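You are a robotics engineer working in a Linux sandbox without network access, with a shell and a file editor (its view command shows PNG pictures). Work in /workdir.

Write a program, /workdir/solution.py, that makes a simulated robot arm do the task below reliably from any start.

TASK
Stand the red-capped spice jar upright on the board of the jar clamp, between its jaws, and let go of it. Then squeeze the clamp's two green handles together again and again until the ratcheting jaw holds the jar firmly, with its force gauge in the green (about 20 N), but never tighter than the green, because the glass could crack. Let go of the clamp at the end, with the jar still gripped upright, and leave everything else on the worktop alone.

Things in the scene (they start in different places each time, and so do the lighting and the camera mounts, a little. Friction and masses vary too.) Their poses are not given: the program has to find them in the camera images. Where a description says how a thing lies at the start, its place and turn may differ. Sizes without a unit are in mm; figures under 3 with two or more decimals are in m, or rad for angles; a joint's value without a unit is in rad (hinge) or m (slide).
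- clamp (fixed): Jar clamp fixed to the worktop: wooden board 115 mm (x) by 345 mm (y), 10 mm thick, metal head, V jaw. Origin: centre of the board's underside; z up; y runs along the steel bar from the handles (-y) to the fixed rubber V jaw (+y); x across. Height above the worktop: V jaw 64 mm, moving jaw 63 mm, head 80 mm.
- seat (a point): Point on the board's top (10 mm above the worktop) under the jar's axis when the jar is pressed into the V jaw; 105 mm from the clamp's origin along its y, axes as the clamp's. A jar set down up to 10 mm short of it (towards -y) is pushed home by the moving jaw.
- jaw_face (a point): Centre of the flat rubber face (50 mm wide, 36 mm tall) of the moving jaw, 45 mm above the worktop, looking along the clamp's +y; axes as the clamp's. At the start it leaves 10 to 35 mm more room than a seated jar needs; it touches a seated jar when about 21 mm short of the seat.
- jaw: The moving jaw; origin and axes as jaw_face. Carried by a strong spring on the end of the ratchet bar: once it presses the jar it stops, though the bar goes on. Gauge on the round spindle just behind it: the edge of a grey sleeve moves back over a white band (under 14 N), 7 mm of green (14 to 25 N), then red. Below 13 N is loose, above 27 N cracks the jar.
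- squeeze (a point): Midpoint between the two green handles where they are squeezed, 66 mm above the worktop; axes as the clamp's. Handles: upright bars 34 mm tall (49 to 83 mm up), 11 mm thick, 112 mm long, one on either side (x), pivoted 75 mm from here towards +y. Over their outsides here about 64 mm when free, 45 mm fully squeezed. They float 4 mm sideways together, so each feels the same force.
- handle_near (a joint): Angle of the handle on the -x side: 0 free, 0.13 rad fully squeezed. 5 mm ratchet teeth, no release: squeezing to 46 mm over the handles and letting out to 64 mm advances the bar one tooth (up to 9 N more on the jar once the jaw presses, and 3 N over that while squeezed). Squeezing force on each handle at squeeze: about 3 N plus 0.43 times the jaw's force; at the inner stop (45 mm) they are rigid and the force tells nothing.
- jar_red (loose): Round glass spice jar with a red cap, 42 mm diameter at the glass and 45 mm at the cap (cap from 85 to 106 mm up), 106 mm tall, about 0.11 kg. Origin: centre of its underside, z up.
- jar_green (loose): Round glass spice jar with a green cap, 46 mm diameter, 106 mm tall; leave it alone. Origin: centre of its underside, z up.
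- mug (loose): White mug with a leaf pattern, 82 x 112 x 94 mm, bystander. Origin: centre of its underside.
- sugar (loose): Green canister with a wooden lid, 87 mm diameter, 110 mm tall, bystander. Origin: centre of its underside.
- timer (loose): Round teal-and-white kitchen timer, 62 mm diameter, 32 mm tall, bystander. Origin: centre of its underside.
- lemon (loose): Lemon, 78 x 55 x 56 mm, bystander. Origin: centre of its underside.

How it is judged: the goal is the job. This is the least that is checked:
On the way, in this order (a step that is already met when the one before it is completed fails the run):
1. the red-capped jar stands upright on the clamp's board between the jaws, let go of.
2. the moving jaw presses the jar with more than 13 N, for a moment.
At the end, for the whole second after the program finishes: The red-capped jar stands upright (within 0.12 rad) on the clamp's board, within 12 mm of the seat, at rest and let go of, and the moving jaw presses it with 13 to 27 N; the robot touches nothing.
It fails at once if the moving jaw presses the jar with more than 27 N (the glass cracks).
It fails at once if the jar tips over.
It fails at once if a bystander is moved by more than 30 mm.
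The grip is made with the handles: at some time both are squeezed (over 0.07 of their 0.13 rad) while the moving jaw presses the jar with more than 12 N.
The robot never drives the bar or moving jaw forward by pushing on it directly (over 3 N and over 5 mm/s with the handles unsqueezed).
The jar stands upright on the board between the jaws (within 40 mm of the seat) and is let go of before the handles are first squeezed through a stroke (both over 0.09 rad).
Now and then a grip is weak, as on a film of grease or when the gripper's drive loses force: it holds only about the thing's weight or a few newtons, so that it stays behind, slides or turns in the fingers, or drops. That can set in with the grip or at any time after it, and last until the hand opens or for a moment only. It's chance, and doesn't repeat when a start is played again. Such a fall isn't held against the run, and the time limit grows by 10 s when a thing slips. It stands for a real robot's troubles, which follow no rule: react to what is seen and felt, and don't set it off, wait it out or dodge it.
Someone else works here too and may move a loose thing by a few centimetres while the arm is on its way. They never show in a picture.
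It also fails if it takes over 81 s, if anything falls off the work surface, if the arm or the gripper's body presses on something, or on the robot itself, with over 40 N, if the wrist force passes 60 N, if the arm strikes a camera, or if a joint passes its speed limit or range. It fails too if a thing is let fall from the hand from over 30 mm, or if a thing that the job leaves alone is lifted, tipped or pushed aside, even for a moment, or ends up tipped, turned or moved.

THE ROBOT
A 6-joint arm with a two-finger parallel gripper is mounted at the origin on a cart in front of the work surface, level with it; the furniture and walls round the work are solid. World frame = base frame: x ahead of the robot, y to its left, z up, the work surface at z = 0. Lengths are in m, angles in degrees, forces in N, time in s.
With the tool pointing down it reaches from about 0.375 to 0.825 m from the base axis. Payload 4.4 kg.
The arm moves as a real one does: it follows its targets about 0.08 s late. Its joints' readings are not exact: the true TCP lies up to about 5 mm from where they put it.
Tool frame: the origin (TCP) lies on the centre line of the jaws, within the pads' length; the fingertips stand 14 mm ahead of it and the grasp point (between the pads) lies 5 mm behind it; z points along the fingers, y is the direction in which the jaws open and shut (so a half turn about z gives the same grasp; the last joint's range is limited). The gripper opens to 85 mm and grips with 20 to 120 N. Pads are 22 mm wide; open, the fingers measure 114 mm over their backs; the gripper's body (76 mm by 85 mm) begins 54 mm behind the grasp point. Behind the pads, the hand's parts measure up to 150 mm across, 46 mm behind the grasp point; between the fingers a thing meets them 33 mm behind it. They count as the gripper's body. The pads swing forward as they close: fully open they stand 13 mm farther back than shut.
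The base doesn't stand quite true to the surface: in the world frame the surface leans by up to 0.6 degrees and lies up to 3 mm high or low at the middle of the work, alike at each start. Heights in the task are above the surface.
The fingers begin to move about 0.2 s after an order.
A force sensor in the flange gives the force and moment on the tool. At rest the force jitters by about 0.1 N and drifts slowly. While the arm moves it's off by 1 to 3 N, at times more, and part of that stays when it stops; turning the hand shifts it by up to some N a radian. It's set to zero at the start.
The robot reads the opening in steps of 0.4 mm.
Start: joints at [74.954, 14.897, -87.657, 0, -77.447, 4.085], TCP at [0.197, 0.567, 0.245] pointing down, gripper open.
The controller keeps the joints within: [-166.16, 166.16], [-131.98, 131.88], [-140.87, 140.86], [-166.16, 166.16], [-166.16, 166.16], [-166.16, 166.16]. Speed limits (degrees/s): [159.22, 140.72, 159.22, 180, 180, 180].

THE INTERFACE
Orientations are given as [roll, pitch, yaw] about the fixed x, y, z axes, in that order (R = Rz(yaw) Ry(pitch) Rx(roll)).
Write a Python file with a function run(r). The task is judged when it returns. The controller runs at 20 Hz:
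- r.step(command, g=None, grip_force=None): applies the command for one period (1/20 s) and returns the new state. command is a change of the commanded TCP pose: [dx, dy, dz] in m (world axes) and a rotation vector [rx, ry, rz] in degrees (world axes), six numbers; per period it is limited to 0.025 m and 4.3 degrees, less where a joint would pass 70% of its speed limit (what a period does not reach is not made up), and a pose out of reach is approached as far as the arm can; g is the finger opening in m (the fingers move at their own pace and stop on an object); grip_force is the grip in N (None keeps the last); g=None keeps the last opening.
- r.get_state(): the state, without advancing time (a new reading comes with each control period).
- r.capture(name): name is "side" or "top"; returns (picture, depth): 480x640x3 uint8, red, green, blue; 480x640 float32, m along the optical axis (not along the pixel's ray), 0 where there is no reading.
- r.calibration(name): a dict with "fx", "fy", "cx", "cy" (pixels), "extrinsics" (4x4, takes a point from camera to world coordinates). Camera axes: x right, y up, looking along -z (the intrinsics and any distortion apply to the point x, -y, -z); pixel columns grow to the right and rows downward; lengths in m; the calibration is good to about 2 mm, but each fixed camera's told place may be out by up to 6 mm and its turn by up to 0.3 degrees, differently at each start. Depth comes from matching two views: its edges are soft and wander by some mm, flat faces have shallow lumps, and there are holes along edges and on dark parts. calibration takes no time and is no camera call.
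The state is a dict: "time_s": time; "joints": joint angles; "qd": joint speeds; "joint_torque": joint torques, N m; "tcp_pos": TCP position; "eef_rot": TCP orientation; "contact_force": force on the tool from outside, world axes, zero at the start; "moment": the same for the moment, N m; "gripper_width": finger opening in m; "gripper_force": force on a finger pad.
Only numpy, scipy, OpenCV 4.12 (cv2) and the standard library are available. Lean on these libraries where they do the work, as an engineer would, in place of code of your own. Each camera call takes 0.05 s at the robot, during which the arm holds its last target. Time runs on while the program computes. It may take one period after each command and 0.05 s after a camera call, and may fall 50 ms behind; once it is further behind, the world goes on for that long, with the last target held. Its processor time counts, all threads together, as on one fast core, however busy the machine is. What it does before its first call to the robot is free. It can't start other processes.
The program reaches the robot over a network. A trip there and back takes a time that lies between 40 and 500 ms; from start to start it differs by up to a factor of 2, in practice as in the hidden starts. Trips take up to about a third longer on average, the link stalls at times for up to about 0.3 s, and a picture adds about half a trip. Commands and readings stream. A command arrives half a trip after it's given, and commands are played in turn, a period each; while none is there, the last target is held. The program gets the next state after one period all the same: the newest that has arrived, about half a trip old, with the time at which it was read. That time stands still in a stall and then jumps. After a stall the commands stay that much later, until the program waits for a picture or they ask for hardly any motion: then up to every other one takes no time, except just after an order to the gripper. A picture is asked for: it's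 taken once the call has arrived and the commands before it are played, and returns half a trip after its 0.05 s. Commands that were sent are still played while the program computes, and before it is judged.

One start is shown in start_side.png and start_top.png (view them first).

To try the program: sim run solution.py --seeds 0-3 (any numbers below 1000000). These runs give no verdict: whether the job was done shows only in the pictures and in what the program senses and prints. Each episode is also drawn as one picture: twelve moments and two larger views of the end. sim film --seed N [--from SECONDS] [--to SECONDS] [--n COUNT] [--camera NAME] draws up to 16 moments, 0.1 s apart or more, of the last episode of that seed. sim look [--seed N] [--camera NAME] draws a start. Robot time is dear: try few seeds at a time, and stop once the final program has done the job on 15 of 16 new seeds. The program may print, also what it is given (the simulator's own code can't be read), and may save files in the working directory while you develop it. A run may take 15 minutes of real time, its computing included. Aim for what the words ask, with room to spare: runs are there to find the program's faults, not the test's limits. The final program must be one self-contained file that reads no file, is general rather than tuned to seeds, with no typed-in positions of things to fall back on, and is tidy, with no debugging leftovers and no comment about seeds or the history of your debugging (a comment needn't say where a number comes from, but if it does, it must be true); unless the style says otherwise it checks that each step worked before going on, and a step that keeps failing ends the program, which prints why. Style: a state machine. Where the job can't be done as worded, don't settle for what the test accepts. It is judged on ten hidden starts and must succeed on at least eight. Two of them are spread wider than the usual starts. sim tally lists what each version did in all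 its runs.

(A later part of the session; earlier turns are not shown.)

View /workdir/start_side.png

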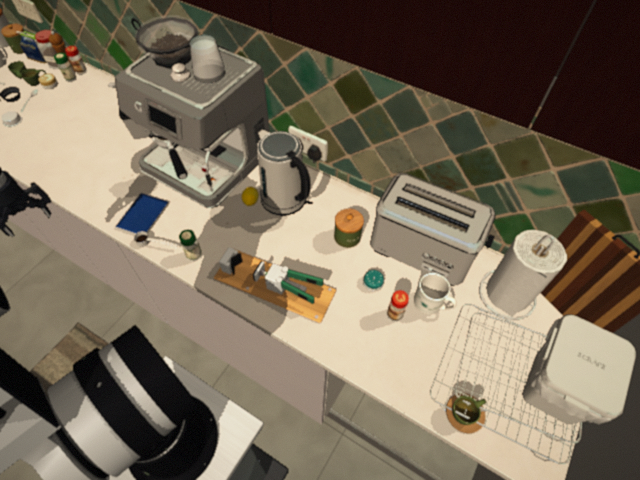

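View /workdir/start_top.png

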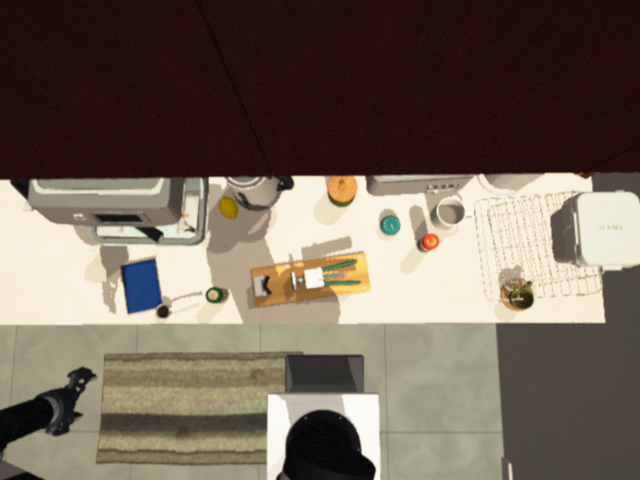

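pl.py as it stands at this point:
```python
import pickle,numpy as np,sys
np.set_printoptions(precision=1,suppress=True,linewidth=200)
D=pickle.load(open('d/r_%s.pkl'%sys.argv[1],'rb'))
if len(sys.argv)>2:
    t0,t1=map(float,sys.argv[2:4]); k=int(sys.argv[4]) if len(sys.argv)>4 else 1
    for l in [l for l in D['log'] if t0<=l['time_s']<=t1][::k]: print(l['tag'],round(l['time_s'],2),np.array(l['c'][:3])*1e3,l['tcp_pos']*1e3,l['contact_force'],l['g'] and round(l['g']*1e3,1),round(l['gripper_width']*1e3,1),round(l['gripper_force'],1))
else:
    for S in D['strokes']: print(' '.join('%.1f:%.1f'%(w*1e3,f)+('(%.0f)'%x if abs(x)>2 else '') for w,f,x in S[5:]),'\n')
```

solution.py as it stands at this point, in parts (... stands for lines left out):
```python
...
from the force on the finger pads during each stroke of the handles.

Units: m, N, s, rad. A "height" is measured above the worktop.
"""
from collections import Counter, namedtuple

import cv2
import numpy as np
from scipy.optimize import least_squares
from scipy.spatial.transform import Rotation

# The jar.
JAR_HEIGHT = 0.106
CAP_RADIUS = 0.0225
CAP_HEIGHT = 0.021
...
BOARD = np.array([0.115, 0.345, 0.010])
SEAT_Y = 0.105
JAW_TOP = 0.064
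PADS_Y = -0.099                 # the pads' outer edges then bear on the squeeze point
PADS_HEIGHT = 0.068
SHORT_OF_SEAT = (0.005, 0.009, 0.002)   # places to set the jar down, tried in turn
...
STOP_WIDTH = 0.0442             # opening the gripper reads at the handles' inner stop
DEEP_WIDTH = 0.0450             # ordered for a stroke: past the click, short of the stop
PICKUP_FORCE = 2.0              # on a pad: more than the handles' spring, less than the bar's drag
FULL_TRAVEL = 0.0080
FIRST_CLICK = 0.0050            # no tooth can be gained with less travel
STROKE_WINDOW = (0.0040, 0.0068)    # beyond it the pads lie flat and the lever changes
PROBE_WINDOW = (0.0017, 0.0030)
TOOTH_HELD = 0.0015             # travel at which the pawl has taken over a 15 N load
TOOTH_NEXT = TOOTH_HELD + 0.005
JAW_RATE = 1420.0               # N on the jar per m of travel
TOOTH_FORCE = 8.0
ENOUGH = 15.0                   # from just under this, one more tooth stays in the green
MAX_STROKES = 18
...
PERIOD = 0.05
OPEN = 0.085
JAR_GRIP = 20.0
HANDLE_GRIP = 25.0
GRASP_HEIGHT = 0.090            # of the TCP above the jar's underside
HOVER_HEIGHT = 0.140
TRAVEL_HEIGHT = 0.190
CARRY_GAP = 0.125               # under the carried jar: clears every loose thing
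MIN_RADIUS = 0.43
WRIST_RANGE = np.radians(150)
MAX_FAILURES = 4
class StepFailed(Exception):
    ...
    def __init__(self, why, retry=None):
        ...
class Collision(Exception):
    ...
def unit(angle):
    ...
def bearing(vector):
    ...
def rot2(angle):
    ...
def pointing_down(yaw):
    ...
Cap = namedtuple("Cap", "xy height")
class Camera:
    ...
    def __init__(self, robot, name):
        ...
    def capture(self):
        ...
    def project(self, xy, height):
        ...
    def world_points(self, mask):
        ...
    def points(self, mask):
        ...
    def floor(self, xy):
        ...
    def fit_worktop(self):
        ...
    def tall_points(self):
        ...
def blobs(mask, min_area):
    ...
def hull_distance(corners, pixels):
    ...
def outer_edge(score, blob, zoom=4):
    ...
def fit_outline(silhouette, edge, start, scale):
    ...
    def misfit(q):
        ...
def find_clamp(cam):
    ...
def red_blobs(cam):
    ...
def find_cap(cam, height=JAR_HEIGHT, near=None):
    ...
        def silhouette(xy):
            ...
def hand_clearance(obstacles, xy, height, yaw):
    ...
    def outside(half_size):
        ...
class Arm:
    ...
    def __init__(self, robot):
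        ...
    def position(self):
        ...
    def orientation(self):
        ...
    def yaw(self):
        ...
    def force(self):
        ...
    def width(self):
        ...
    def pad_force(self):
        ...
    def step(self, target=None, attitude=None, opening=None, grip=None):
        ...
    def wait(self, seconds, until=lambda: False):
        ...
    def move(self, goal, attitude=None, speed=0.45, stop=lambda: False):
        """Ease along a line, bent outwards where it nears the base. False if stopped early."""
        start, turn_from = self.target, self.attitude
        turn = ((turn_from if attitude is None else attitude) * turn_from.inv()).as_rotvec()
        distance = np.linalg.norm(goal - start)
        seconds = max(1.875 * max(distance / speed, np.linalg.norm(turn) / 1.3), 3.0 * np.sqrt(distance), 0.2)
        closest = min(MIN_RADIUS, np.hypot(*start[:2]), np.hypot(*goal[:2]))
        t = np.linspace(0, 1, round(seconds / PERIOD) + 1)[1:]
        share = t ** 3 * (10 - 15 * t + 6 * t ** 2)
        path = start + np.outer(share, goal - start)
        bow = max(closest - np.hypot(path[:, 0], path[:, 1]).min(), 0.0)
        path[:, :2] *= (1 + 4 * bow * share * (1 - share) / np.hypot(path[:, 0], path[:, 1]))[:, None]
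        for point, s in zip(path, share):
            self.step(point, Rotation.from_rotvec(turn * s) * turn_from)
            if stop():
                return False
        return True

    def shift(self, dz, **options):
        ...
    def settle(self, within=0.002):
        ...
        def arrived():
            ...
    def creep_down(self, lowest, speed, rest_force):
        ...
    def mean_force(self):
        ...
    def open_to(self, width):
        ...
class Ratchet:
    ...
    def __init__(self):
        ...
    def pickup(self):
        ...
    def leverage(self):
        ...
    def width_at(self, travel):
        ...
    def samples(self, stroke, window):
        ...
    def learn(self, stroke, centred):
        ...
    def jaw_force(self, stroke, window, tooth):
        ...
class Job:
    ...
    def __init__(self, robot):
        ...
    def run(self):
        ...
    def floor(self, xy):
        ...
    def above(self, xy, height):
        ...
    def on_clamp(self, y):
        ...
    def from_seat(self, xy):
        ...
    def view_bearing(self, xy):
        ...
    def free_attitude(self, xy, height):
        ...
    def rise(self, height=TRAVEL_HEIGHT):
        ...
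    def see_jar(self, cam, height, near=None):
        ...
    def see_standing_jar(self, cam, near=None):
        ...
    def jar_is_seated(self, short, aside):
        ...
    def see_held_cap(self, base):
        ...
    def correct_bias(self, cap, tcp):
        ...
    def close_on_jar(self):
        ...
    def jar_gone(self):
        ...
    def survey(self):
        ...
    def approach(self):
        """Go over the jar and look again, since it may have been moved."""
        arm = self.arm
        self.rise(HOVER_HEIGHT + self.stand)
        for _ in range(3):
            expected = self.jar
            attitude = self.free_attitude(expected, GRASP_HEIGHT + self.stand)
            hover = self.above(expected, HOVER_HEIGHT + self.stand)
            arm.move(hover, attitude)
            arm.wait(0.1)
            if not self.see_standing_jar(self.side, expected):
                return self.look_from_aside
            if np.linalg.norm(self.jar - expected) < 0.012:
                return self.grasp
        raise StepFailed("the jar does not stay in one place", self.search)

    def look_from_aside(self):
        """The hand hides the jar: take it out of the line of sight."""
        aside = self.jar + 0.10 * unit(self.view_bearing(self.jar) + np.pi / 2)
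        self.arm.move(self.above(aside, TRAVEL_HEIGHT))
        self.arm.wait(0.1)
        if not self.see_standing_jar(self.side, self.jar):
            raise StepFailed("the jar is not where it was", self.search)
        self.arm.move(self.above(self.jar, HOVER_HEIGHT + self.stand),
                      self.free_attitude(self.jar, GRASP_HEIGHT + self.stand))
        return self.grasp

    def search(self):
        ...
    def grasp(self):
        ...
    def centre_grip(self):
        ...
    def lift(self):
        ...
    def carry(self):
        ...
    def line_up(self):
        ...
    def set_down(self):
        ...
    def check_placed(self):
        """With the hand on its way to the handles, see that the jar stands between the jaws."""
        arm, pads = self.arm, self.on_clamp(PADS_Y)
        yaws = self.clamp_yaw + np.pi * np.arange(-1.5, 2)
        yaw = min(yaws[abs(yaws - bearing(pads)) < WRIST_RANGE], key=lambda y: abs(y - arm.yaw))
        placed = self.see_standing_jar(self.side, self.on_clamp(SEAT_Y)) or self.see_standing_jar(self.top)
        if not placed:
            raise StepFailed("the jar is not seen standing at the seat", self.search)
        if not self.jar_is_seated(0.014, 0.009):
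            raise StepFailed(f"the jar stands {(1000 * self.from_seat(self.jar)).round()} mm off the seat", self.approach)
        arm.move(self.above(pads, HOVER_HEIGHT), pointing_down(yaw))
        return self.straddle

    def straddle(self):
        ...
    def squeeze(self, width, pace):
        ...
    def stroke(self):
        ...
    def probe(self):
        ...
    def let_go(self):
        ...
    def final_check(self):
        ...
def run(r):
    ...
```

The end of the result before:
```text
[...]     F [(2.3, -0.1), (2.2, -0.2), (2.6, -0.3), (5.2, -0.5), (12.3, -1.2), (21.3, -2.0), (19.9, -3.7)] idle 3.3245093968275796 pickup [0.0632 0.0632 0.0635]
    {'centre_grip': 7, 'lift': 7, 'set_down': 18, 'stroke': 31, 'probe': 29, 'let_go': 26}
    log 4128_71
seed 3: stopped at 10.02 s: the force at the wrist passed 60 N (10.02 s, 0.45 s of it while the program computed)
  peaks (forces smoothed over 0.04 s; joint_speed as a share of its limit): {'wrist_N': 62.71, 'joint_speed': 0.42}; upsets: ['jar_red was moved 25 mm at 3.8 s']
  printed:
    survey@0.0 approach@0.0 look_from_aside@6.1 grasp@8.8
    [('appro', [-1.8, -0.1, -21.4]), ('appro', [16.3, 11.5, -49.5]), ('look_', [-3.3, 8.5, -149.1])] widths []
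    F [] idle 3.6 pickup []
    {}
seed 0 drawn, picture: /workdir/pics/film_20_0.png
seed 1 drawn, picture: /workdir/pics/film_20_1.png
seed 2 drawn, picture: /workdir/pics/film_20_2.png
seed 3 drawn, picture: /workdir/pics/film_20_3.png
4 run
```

```bash
cd /workdir; cat > ed.py <<'E'
s=open('solution.py').read()
def rep(a,b):
    global s
    assert s.count(a)==1,(s.count(a),a); s=s.replace(a,b)
def between(a,b,new):
    global s
    i=s.index(a); j=s.index(b,i); s=s[:i]+new+s[j:]
def save(): open('solution.py','w').write(s)
E
python3 - <<'E'
from ed import *
between("        distance = np.linalg.norm(goal - start)","            self.step(point,",'''        line = np.linspace(start, goal, 41)
        radius, along = np.hypot(line[:, 0], line[:, 1]), np.linspace(0, 1, len(line))
        bow = max(min(MIN_RADIUS, radius[0], radius[-1]) - radius.min(), 0.0)
        line[:, :2] *= (1 + 4 * bow * along * (1 - along) / radius)[:, None]
        arc = np.append(0, np.cumsum(np.linalg.norm(np.diff(line, axis=0), axis=1) + 1e-9))
        seconds = max(1.875 * max(arc[-1] / speed, np.linalg.norm(turn) / 1.3), 3.0 * np.sqrt(arc[-1]), 0.2)
        t = np.linspace(0, 1, int(np.ceil(seconds / PERIOD)) + 1)[1:]
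        share = t ** 3 * (10 - 15 * t + 6 * t ** 2)
        for point, s in zip(interp1d(arc / arc[-1], line, axis=0)(share.clip(0, 1)), share):
''')
rep("from scipy.optimize","from scipy.interpolate import interp1d\nfrom scipy.optimize")
rep("            arm.move(hover, attitude)\n            arm.wait(0.1)\n","            arm.move(hover, attitude)\n            arm.settle(0.005)\n")
rep("        self.arm.wait(0.1)\n","        self.arm.settle(0.005)\n")
rep("self.free_attitude(self.jar, GRASP_HEIGHT + self.stand))\n        return self.grasp","self.free_attitude(self.jar, GRASP_HEIGHT + self.stand))\n        self.arm.settle(0.005)\n        return self.grasp")
rep("        arm.move(self.above(pads, HOVER_HEIGHT), pointing_down(yaw))\n","        arm.move(self.above(pads, HOVER_HEIGHT - 0.01), pointing_down(yaw))\n")
save()
E
python3 pl.py 4266_252 20 32 3;cat solution.py hook.py > dev.py; sim run dev.py --seeds 1,3,4,5
```

```text
set_down 20.01 [ 0.  0. -1.] [506.9  56.2 120.4] [ 4.4 -1.7 -1.8] 25.0 43.8 20.6
set_down 20.17 [ 0.   0.  -0.1] [506.8  56.2 112.5] [ 4.5 -2.7 -1. ] 25.0 43.8 20.6
set_down 20.32 [0. 0. 0.] [506.9  56.2 107.9] [ 4.8 -2.2 -1.4] 25.0 43.8 20.6
set_down 20.47 [ 0.   0.  -0.3] [507.2  56.2 106.9] [ 4.7 -2.8 -1.2] 25.0 43.8 20.6
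set_down 20.64 [ 0.   0.  -0.3] [507.4  56.3 106.9] [ 5.2 -2.9 -1.5] 25.0 43.8 20.6
set_down 20.78 [ 0.   0.  -0.3] [507.9  56.4 106.9] [ 4.4 -2.4 -1.2] 25.0 43.8 20.6
set_down 20.91 [ 0.  0. -0.] [508.2  56.4 106.8] [ 4.4 -2.3 -1.4] 25.0 43.8 20.6
set_down 21.02 [ 0.   0.  -0.3] [507.6  55.9 105.5] [ 4.2 -1.8 -1. ] 25.0 43.8 20.6
set_down 21.23 [ 0.   0.  -0.3] [506.8  55.8 103.8] [ 4.9 -2.3 -0.9] 25.0 43.8 20.6
set_down 21.38 [ 0.   0.  -0.3] [507.3  55.8 103.7] [ 4.2 -1.7 -0.8] 25.0 43.8 20.6
set_down 21.52 [ 0.   0.  -0.3] [507.6  55.9 103.4] [ 4.3 -1.8 -0.8] 25.0 43.8 20.6
set_down 21.68 [ 0.   0.  -0.3] [507.8  56.  102.6] [ 4.6 -1.6 -1.8] 25.0 43.8 20.6
set_down 21.82 [ 0.   0.  -0.3] [507.9  56.  101.9] [ 5.2 -1.7 -1.2] 25.0 43.8 20.6
set_down 21.98 [ 0.   0.  -0.3] [507.1  55.8 100.6] [ 4.1 -1.9 -0.8] 25.0 43.8 20.6
set_down 22.12 [0.  0.  2.4] [507.1  55.8 100. ] [ 1.8 -0.7 15.3] 25.0 43.8 21.8
set_down 22.15 [0. 0. 0.] [507.1  55.8 100.1] [ 1.1 -0.2 18.2] 85.0 43.8 22.1
set_down 22.44 [0. 0. 0.] [507.5  55.9 100. ] [-2.4  1.  34.9] 85.0 43.8 23.4
set_down 22.58 [0. 0. 0.] [507.5  55.9 100. ] [-2.4  1.1 35. ] 85.0 43.8 23.5
set_down 22.71 [0. 0. 0.] [507.4  55.9  99.8] [ 4.2 -1.6  0.1] 85.0 45.3 0.0
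set_down 22.84 [0. 0. 0.] [507.4  55.9  99.8] [ 4.9 -1.7  0.1] 85.0 64.4 0.0
set_down 23.02 [0.  0.  0.2] [507.4  55.9  99.8] [ 4.7 -1.6  0.3] 85.0 85.0 0.0
set_down 23.18 [0.  0.  3.8] [507.4  55.9  99.8] [ 4.4 -1.8  0.3] 85.0 85.0 0.0
set_down 23.32 [0.  0.  7.1] [507.4  55.9  99.8] [ 4.6 -1.6  0.3] 85.0 85.0 0.0
set_down 23.45 [0.  0.  6.4] [504.7  55.4 100.4] [ 4.2 -1.8 -0.3] 85.0 85.0 0.0
set_down 23.63 [0.  0.  2.3] [501.2  54.6 116.3] [ 4.8 -1.7 -1.5] 85.0 85.0 0.0
check_placed 24.06 [-0.  -0.1 -0. ] [509.8  56.3 165.6] [ 4.5 -2.2 -1.2] 85.0 85.0 0.0
check_placed 24.34 [-0.8 -2.7 -0.3] [508.3  56.  161.3] [ 4.7 -3.1  0.5] 85.0 85.0 0.0
check_placed 24.49 [-2.1 -7.  -0.7] [508.2  56.  160.9] [ 4.9 -2.5  0.5] 85.0 85.0 0.0
check_placed 24.64 [ -3.2 -10.9  -1.1] [508.1  53.1 160.6] [ 4.3 -0.6  0.6] 85.0 85.0 0.0
check_placed 24.77 [ -3.8 -13.   -1.3] [503.5  41.7 157.4] [ 3.3 -1.5 -0.6] 85.0 85.0 0.0
check_placed 24.9 [ -3.7 -12.5  -1.2] [494.5  19.4 154.3] [ 3.1  0.  -0.3] 85.0 85.0 0.0
check_placed 25.08 [-2.9 -9.8 -1. ] [482.2 -23.9 151.5] [ 3.1  0.4 -2. ] 85.0 85.0 0.0
check_placed 25.24 [-1.6 -5.5 -0.5] [469.9 -65.5 148.4] [ 2.8 -3.2  0.8] 85.0 85.0 0.0
check_placed 25.33 [-0.4 -1.5 -0.1] [463.4 -87.5 146.3] [-0.7 -1.3 -0.6] 85.0 85.0 0.0
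straddle 25.53 [ 0.   0.  -0.2] [ 453.2 -122.2  142.9] [-0.1 -1.3 -0.6] 85.0 85.0 0.0
straddle 25.68 [ 0.   0.  -3.9] [ 450.7 -132.7  142.6] [-1.1  0.2  0.2] 85.0 85.0 0.0
straddle 25.78 [ 0.   0.  -6.3] [ 451.1 -134.   142.1] [-0.5  0.9  0.8] 85.0 85.0 0.0
straddle 26.0 [ 0.   0.  -3.9] [ 453.5 -134.5  138.5] [-1.   0.5  1.4] 85.0 85.0 0.0
straddle 26.13 [ 0.   0.  -0.2] [ 451.7 -133.7  129.5] [-0.9 -0.1 -0.2] 85.0 85.0 0.0
straddle 26.29 [0. 0. 0.] [ 453.1 -134.   112.3] [-0.7  0.5 -0.1] 85.0 85.0 0.0
straddle 26.44 [0. 0. 0.] [ 448.7 -132.7   95. ] [-0.4 -0.6 -0.6] 85.0 85.0 0.0
straddle 26.58 [0. 0. 0.] [ 448.4 -132.2   92.8] [-1.1  0.   0.2] 85.0 85.0 0.0
straddle 26.74 [0. 0. 0.] [ 449.7 -132.3   95.1] [-1.  -0.2 -0.4] 85.0 85.0 0.0
straddle 26.89 [0. 0. 0.] [ 450.8 -132.5   97.1] [-1.   0.4 -0.4] 85.0 85.0 0.0
straddle 26.92 [0. 0. 0.] [ 450.9 -132.6   97.3] [-0.9  0.1 -0.4] 85.0 85.0 0.0
straddle 27.19 [ 0.   0.  -0.5] [ 450.9 -132.6   97.5] [-1.1  0.1 -0.3] 85.0 85.0 0.0
straddle 27.34 [ 0.   0.  -0.5] [ 451.  -132.6   97.5] [-0.8  0.2 -0.2] 85.0 85.0 0.0
straddle 27.5 [0. 0. 0.] [ 451.8 -132.7   97.5] [-0.8  0.9  0. ] 85.0 85.0 0.0
straddle 27.63 [0. 0. 0.] [ 452.8 -133.    97.5] [-1.3  0.8 -0.1] 85.0 85.0 0.0
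straddle 27.79 [ 0.  0. -0.] [ 452.9 -133.    97. ] [-1.2  0.5 -0.1] 85.0 85.0 0.0
straddle 27.92 [ 0.   0.  -0.3] [ 452.3 -132.8   95.9] [-0.8  0.2  0.1] 85.0 85.0 0.0
straddle 28.07 [ 0.   0.  -0.4] [ 451.8 -132.7   94.8] [-0.9  0.3  0.8] 85.0 85.0 0.0
straddle 28.24 [ 0.   0.  -0.2] [ 452.4 -132.9   94.2] [-1.1  0.1 -0.4] 85.0 85.0 0.0
straddle 28.39 [ 0.   0.  -0.3] [ 452.7 -132.9   93.2] [-0.5  0.3  0.1] 85.0 85.0 0.0
straddle 28.42 [0. 0. 0.] [ 452.7 -132.9   93. ] [-1.1  0.5  0.7] 85.0 85.0 0.0
straddle 28.69 [0. 0. 0.] [ 453.  -133.    92.1] [-0.3  0.4  0.1] 85.0 85.0 0.0
straddle 28.84 [ 0.  0. -0.] [ 453.  -133.    92.1] [0.  0.9 0.1] 85.0 85.0 0.0
straddle 28.98 [ 0.  0. -0.] [ 453.7 -133.1   91.9] [-0.1  0.3  0.2] 85.0 85.0 0.0
straddle 29.14 [ 0.   0.  -0.3] [ 453.4 -133.    91.2] [-0.4 -0.2  0.4] 85.0 85.0 0.0
straddle 29.25 [ 0.   0.  -0.2] [ 453.7 -133.1   90.7] [-1.   0.3 -0. ] 85.0 85.0 0.0
straddle 29.42 [ 0.   0.  -0.1] [ 453.1 -133.    90.1] [-0.7 -0.   0.6] 85.0 85.0 0.0
straddle 29.59 [ 0.   0.  -0.5] [ 452.1 -132.8   88.4] [-1.5  0.7 -0.1] 85.0 85.0 0.0
straddle 29.73 [ 0.   0.  -0.2] [ 452.1 -132.8   87.9] [-0.5  0.6 -0.2] 85.0 85.0 0.0
straddle 29.89 [ 0.   0.  -0.5] [ 452.6 -132.9   86.8] [-0.7  0.9 -0.1] 85.0 85.0 0.0
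straddle 30.0 [ 0.   0.  -0.2] [ 452.1 -132.8   85.5] [-0.6  0.6 -0.3] 85.0 85.0 0.0
straddle 30.13 [ 0.   0.  -0.5] [ 451.5 -132.7   84.5] [-0.7  0.2  0.4] 85.0 85.0 0.0
straddle 30.33 [0. 0. 0.] [ 452.  -132.8   83.6] [-0.6  0.2  0.6] 85.0 85.0 0.0
straddle 30.48 [0. 0. 0.] [ 451.9 -132.8   83. ] [-0.1  0.3  0.3] 85.0 85.0 0.0
straddle 30.64 [ 0.   0.  -0.8] [ 452.1 -132.8   82.2] [-0.5  0.3  0.2] 85.0 85.0 0.0
straddle 30.77 [ 0.   0.  -2.5] [ 451.8 -132.7   81.7] [-0.3  0.6  0.5] 85.0 85.0 0.0
straddle 30.94 [ 0.   0.  -0.8] [ 452.6 -132.9   81.5] [-1.3 -0.2  1.4] 85.0 85.0 0.0
straddle 31.09 [0. 0. 0.] [ 453.2 -133.    76.4] [-0.6  0.1  0.7] 85.0 85.0 0.0
straddle 31.24 [0. 0. 0.] [ 450.4 -132.5   68.3] [-0.1  1.  -0.8] 85.0 85.0 0.0
straddle 31.33 [0. 0. 0.] [ 449.8 -132.4   67. ] [-0.2  0.4 -0. ] 85.0 85.0 0.0
straddle 31.51 [0. 0. 0.] [ 449.8 -132.4   67. ] [-0.2  0.5  0.2] 85.0 85.0 0.0
straddle 31.68 [0. 0. 0.] [ 450.3 -132.5   67.7] [-0.2  0.5  0.1] 85.0 85.0 0.0
straddle 31.8 [0. 0. 0.] [ 450.9 -132.6   68.9] [-0.4 -0.   0.3] 85.0 85.0 0.0
stroke 31.82 [0. 0. 0.] [ 451.  -132.6   69. ] [-0.1  0.4  0.4] 71.0 85.0 0.0
seed 1: ran (64.22 s, 0.37 s of it while the program computed)
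  peaks (forces smoothed over 0.04 s; joint_speed as a share of its limit): {'wrist_N': 29.99, 'joint_speed': 0.48}
  printed:
    Done: the jaw holds the jar with about 18.7 N after 8 strokes.
    end 59.825
    survey@0.0 approach@0.0 grasp@4.8 centre_grip@8.1 lift@10.6 carry@11.9 line_up@15.4 set_down@17.5 check_placed@25.4 straddle@27.1 stroke@33.4 probe@54.6 let_go@57.3 final_check@59.8
    [('appro', [0.1, 0.0, 1.7]), ('grasp', [3.9, -2.4, 5.6]), ('centr', [3.3, -1.5, 0.7]), ('centr', [4.3, -0.4, 0.0]), ('lift', [2.8, -1.2, -0.3]), ('line_', [-1.0, -0.6, -0.9]), ('check', [8.5, 5.4, 5.0]), ('check', [2.0, -3.9]), ('final', [12.2, 10.9, 210.2]), ('final', [2.4, 1.5])] widths [43.8]
    F [(2.3, 2.6), (1.7, 3.5), (1.4, 0.9), (2.6, 0.4), (1.2, 0.0), (4.3, 0.2), (11.7, -0.8), (19.3, -1.6), (18.1, 0.5)] idle 3.020043985306984 pickup [0.0645 0.0645 0.0648]
    {'approach': 8, 'grasp': 7, 'centre_grip': 11, 'lift': 7, 'carry': 8, 'set_down': 21, 'stroke': 28, 'probe': 30, 'let_go': 23}
    log 4263_145
seed 3: ran (57.47 s, 0.32 s of it while the program computed)
  peaks (forces smoothed over 0.04 s; joint_speed as a share of its limit): {'wrist_N': 28.82, 'joint_speed': 0.51}; upsets: ['jar_red was moved 25 mm at 3.7 s']
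  printed:
    Done: the jaw holds the jar with about 19.4 N after 7 strokes.
    end 53.4833
    survey@0.0 approach@0.0 grasp@6.8 lift@9.7 carry@10.9 line_up@14.3 set_down@16.4 check_placed@23.8 straddle@25.8 stroke@31.7 probe@48.9 let_go@51.2 final_check@53.5
    [('appro', [-1.7, -10.5, 25.1]), ('appro', [-2.4, -1.0, -0.7]), ('grasp', [2.5, -1.3, 1.4]), ('lift', [3.5, -1.2, 0.3]), ('line_', [-5.8, -2.5, -2.5]), ('check', [6.2, 3.1, -0.5]), ('check', [1.9, -7.4]), ('final', [1.3, -19.1, 207.2]), ('final', [2.6, 1.1])] widths [43.8]
    F [(2.1, -0.4), (2.4, 0.3), (2.2, 0.0), (2.1, 0.6), (5.1, 0.5), (11.9, 0.3), (20.3, -0.5), (18.5, -1.5)] idle 3.135145492851734 pickup [0.0649 0.0642 0.0644]
    {'set_down': 17, 'stroke': 27, 'probe': 28, 'let_go': 22}
    log 4280_66
seed 4: ran (59.39 s, 0.59 s of it while the program computed)
  peaks (forces smoothed over 0.04 s; joint_speed as a share of its limit): {'wrist_N': 24.01, 'joint_speed': 0.47}
  printed:
    Done: the jaw holds the jar with about 16.0 N after 6 strokes.
    end 55.3333
    survey@0.0 approach@0.0 grasp@5.6 centre_grip@8.7 lift@11.9 carry@13.0 line_up@16.4 set_down@18.5 check_placed@26.8 straddle@28.5 stroke@34.6 probe@50.2 let_go@52.8 final_check@55.3
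    [('appro', [0.7, 3.1, -0.2]), ('grasp', [1.3, -0.9, 3.3]), ('centr', [0.8, -1.9, -2.2]), ('centr', [3.1, 0.2, 0.5]), ('lift', [3.0, 0.4, 0.1]), ('line_', [0.5, -3.0, 1.0]), ('check', [4.6, 5.0, 1.3]), ('check', [2.7, -5.2]), ('final', [10.6, 56.2, 202.5]), ('final', [3.4, 1.5])] widths [43.8]
    F [(2.6, 8.9), (1.0, 0.5), (2.0, 0.6), (2.5, 0.2), (9.2, -1.0), (16.3, -0.2), (15.8, -0.5)] idle 2.911991912405938 pickup [0.0649 0.0651 0.0648]
    {'approach': 8, 'grasp': 7, 'centre_grip': 8, 'lift': 8, 'carry': 8, 'set_down': 22, 'stroke': 25, 'probe': 24, 'let_go': 19}
    log 4285_127
seed 5: ran (56.74 s, 0.61 s of it while the program computed)
  peaks (forces smoothed over 0.04 s; joint_speed as a share of its limit): {'wrist_N': 24.4, 'joint_speed': 0.51}
  printed:
    Done: the jaw holds the jar with about 18.0 N after 8 strokes.
    end 53.1167
    survey@0.0 approach@0.0 grasp@3.1 centre_grip@5.7 lift@8.4 carry@9.6 line_up@12.3 set_down@14.6 check_placed@21.5 straddle@23.2 stroke@28.2 probe@47.4 let_go@49.8 final_check@53.1
    [('appro', [-4.0, 1.0, 5.9]), ('grasp', [0.9, -4.6, 4.5]), ('centr', [-4.9, 2.9, -1.4]), ('centr', [-1.7, -0.3, -0.5]), ('lift', [-4.4, -0.1, -0.9]), ('line_', [3.1, 0.6, -0.3]), ('check', [6.8, 3.2, 3.5]), ('check', [-0.2, -5.5]), ('final', [8.1, 33.3, 206.4]), ('final', [0.4, 0.4])] widths [43.8]
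    F [(1.2, 0.4), (1.1, 0.2), (1.4, 0.4), (2.1, 0.0), (1.4, -0.0), (3.4, -0.0), (10.5, 0.3), (18.2, -0.5), (17.7, -1.9)] idle 3.050773591185134 pickup [0.064  0.0638 0.0638]
    {'set_down': 24, 'stroke': 25, 'probe': 25, 'let_go': 23}
    log 4032_130
seed 1 drawn, picture: /workdir/pics/film_24_1.png
seed 3 drawn, picture: /workdir/pics/film_24_3.png
seed 4 drawn, picture: /workdir/pics/film_24_4.png
seed 5 drawn, picture: /workdir/pics/film_24_5.png
4 run
```

```bash
cd /workdir; cat > gauge.py <<'E'
import pickle,sys,glob
from solution import *
class F:
    def __init__(s,D): s.D=D
    def calibration(s,n): return s.D['cal'][n]
    def capture(s,n): return s.p
rows=[];R=[]
for fn in (['d/r_%s.pkl'%k for k in sys.argv[1:]] or glob.glob('d/r_*')):
    D=pickle.load(open(fn,'rb')); f=F(D); cam=Camera(f,'top')
    P={t:p for t,n,p,_ in D['pics'] if n=='top'}
    if 'truth' not in P: continue
    f.p=P['survey'];cam.capture();cam.fit_worktop();C=find_clamp(cam)
    ys=np.arange(.135,0,-.00025); xs=np.arange(-.022,.022,.00025)
    Y,X=np.meshgrid(ys,xs); xy=np.c_[X.ravel(),Y.ravel()]@rot2(C[2]).T+C[:2]
    uv=cam.project(xy,.052).astype(np.float32).reshape(*X.shape,2)
    ims=[cv2.remap(P[k][0],uv[...,0],uv[...,1],cv2.INTER_CUBIC) for k in('survey','truth')]
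    out=[]
    for im in ims:
        a=im.astype(float); g=a[...,1]-np.maximum(a[...,0],a[...,2]); g[:,:220]=0; g[abs(xs)>.01]=0
        x0=np.argmax(cv2.blur(g,(13,13)).max(1)); prof=a[x0-10:x0+11].mean(0)
        gr=prof[:,1]-prof[:,0]; ig=220+np.argmax(gr[220:]); b=ig+np.argmax(gr[ig:]<0); b=b-1+gr[b-1]/(gr[b-1]-gr[b])
        half=ig-np.argmax(gr[ig::-1]<gr[ig]/2)
        side=a[(abs(xs-xs[x0])>.011)&(abs(xs-xs[x0])<.017)].mean(0)[:,2]
        lo=max(ig-140,0); j=lo+np.argmax(cv2.blur(side[None],(15,1))[0,lo:ig-30]); w=np.clip(side[j-22:j+23]-.6*side[j],0,None); jc=j-22+w@np.arange(45)/w.sum()
        out.append(((b-jc)/4,np.clip(gr[ig-30:int(b)],0,None).sum()/4,b/4))
    comp=out[0][0]-out[1][0]; ratio=out[1][1]/out[0][1]
    print(fn,'est %.1f'%D['jaw'],'compression %.1f mm -> %.1f N'%(comp,comp*1.57),'green left %.2f -> %.1f N'%(ratio,25-11*ratio),'bar %.1f'%(out[0][2]-out[1][2]))
    R.append((D['jaw'],comp*1.57,25-11*ratio))
    a=np.hstack(ims)[20:-20,:,::-1].copy(); cv2.putText(a,'%.1f'%D['jaw'],(545,20),0,.7,(255,0,255),2); rows.append((D['jaw'],a))
print(np.mean(R,0),np.std(np.array(R)-np.array(R)[:,:1],0))
cv2.imwrite('a.png',np.vstack([a for _,a in sorted(rows,key=lambda r:r[0])]))
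E
python3 gauge.py
```

View /workdir/a.png

```text
d/r_4266_252.pkl est 15.8 compression 7.8 mm -> 12.2 N green left 1.67 -> 6.7 N bar 19.6
d/r_4263_145.pkl est 18.7 compression 10.4 mm -> 16.4 N green left 0.44 -> 20.2 N bar 41.6
d/r_4128_71.pkl est 20.6 compression 10.8 mm -> 17.0 N green left 0.31 -> 21.6 N bar 29.8
d/r_4285_127.pkl est 16.0 compression 7.6 mm -> 11.9 N green left 1.10 -> 12.8 N bar 29.5
d/r_4032_130.pkl est 18.0 compression 8.9 mm -> 14.0 N green left 0.80 -> 16.2 N bar 39.9
d/r_4280_66.pkl est 19.4 compression 9.8 mm -> 15.5 N green left 0.54 -> 19.1 N bar 35.2
[18.07171506 14.48938665 16.09502763] [0.         0.60763012 3.55719768]
```

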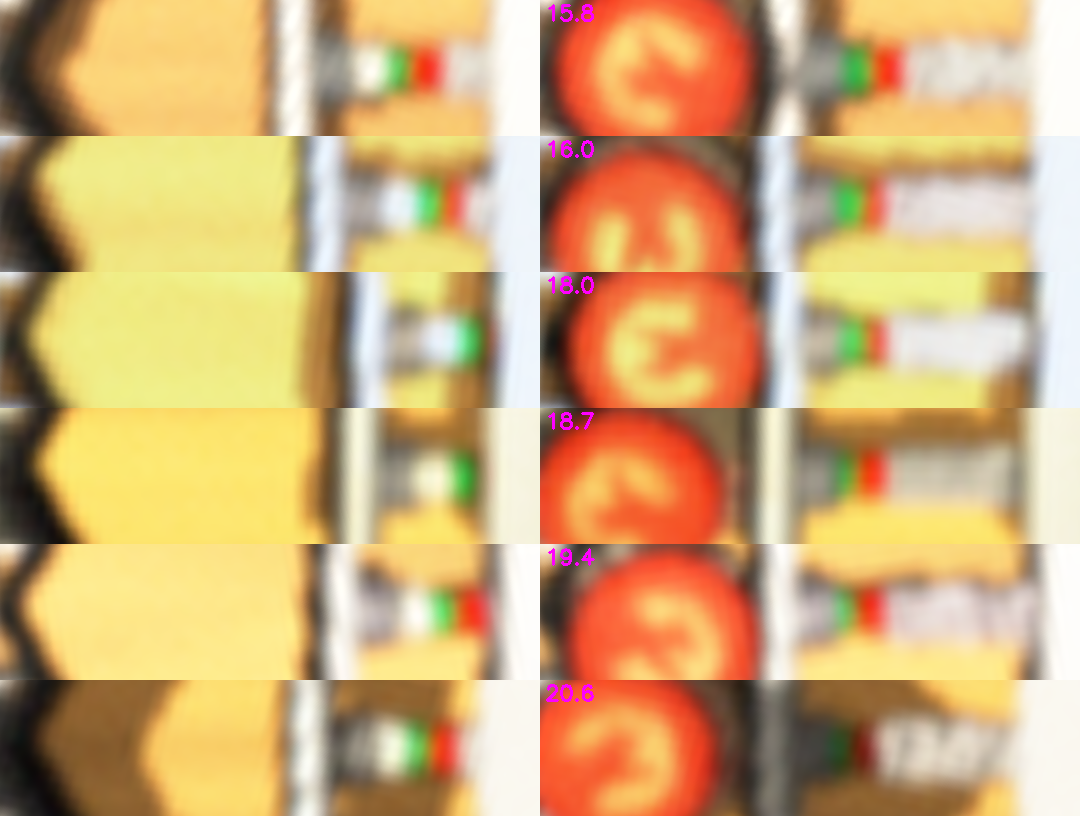

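```bash
cd /workdir; cat > gauge2.py <<'E'
import pickle,sys,glob
from solution import *
from scipy.special import ndtr
class F:
    def __init__(s,D): s.D=D
    def calibration(s,n): return s.D['cal'][n]
    def capture(s,n): return s.p
def samples(cam,C,im):
    # raw pixels near the spindle axis, with clamp-y coordinate in mm
    v,u=np.mgrid[:480,:640]; r=np.stack([(u-cam.centre[0])/cam.focal[0],(v-cam.centre[1])/cam.focal[1],-np.ones(u.shape)],-1)@cam.axes.T
    p=cam.place+r*((cam.floor(C[:2])+.052-cam.place[2])/r[...,2:]); l=(p[...,:2]-C[:2])@rot2(C[2])*1e3
    a=im.astype(float); g=(a[...,1]-np.maximum(a[...,0],a[...,2])).clip(0)*((abs(l[...,0])<10)&(l[...,1]>0)&(l[...,1]<75))
    w=g**2; c=(l*w[...,None]).sum((0,1))/w.sum()
    m=(abs(l[...,0]-c[0])<3.2)&(abs(l[...,1]-c[1])<25)
    return c[1]-l[m][:,1],a[m]
def bands(y,e,s):
    c=[np.ones_like(y)]+[ndtr((y-k)/s) for k in e]+[0*y]; return np.array([c[i]-c[i+1] for i in range(len(e)+1)]).T
R=[];rows=[]
for fn in (['d/r_%s.pkl'%k for k in sys.argv[1:]] or glob.glob('d/r_*')):
    D=pickle.load(open(fn,'rb')); f=F(D); cam=Camera(f,'top')
    P={t:p for t,n,p,_ in D['pics'] if n=='top'}
    if 'truth' not in P: continue
    f.p=P['survey'];cam.capture();cam.fit_worktop();C=find_clamp(cam)
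    y0,a0=samples(cam,C,P['survey'][0]); y1,a1=samples(cam,C,P['truth'][0])
    m=(y0>-17)&(y0<7);y0,a0=y0[m],a0[m]; m=(y1>-8)&(y1<6);y1,a1=y1[m],a1[m]
    def res(q):
        B=np.vstack([bands(y0,[q[0],q[1]-q[5],q[1]],q[4]),q[6]*bands(y1,[q[3]-q[2],q[3]-max(min(q[2],q[5]),0),q[3]],q[4])]); A=np.vstack([a0,a1])
        return np.r_[(B@np.linalg.lstsq(B,A,rcond=None)[0]-A).ravel(),(q[5]-7)*30]
    o=least_squares(res,[-11,3.5,5,2.5,1.9,7,1]); q=o.x
    print(fn,'est %.1f'%D['jaw'],'D0 %.1f green0 %.1f left %.1f -> %.1f N  sigma %.1f light %.2f rms %.1f'%(q[1]-q[0],q[5],q[2],25-q[2]*11/7,q[4],q[6],np.std(o.fun)))
    if q[6]>.85 and np.std(o.fun)<14:R.append((D['jaw'],25-q[2]*11/7,q[1]-q[0]))
R=np.array(R);print(len(R),R.mean(0),np.std(R[:,0]-R[:,1]))
E
python3 gauge2.py
```

```text
d/r_4266_252.pkl est 15.8 D0 13.5 green0 6.6 left 6.6 -> 14.6 N  sigma 2.4 light 0.98 rms 9.6
d/r_4263_145.pkl est 18.7 D0 16.6 green0 6.7 left 4.2 -> 18.5 N  sigma 2.3 light 0.95 rms 13.0
d/r_4128_71.pkl est 20.6 D0 12.7 green0 6.8 left 5.2 -> 16.8 N  sigma 2.6 light 0.46 rms 4.8
d/r_4285_127.pkl est 16.0 D0 15.1 green0 6.4 left 6.4 -> 15.0 N  sigma 2.2 light 0.95 rms 8.1
d/r_4032_130.pkl est 18.0 D0 20.1 green0 6.8 left 5.7 -> 16.0 N  sigma 3.6 light 1.54 rms 9.1
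d/r_4280_66.pkl est 19.4 D0 13.1 green0 6.1 left 4.5 -> 17.9 N  sigma 1.7 light 0.97 rms 8.5
5 [17.56463893 16.39564763 15.67361082] 0.5606795774221447
```

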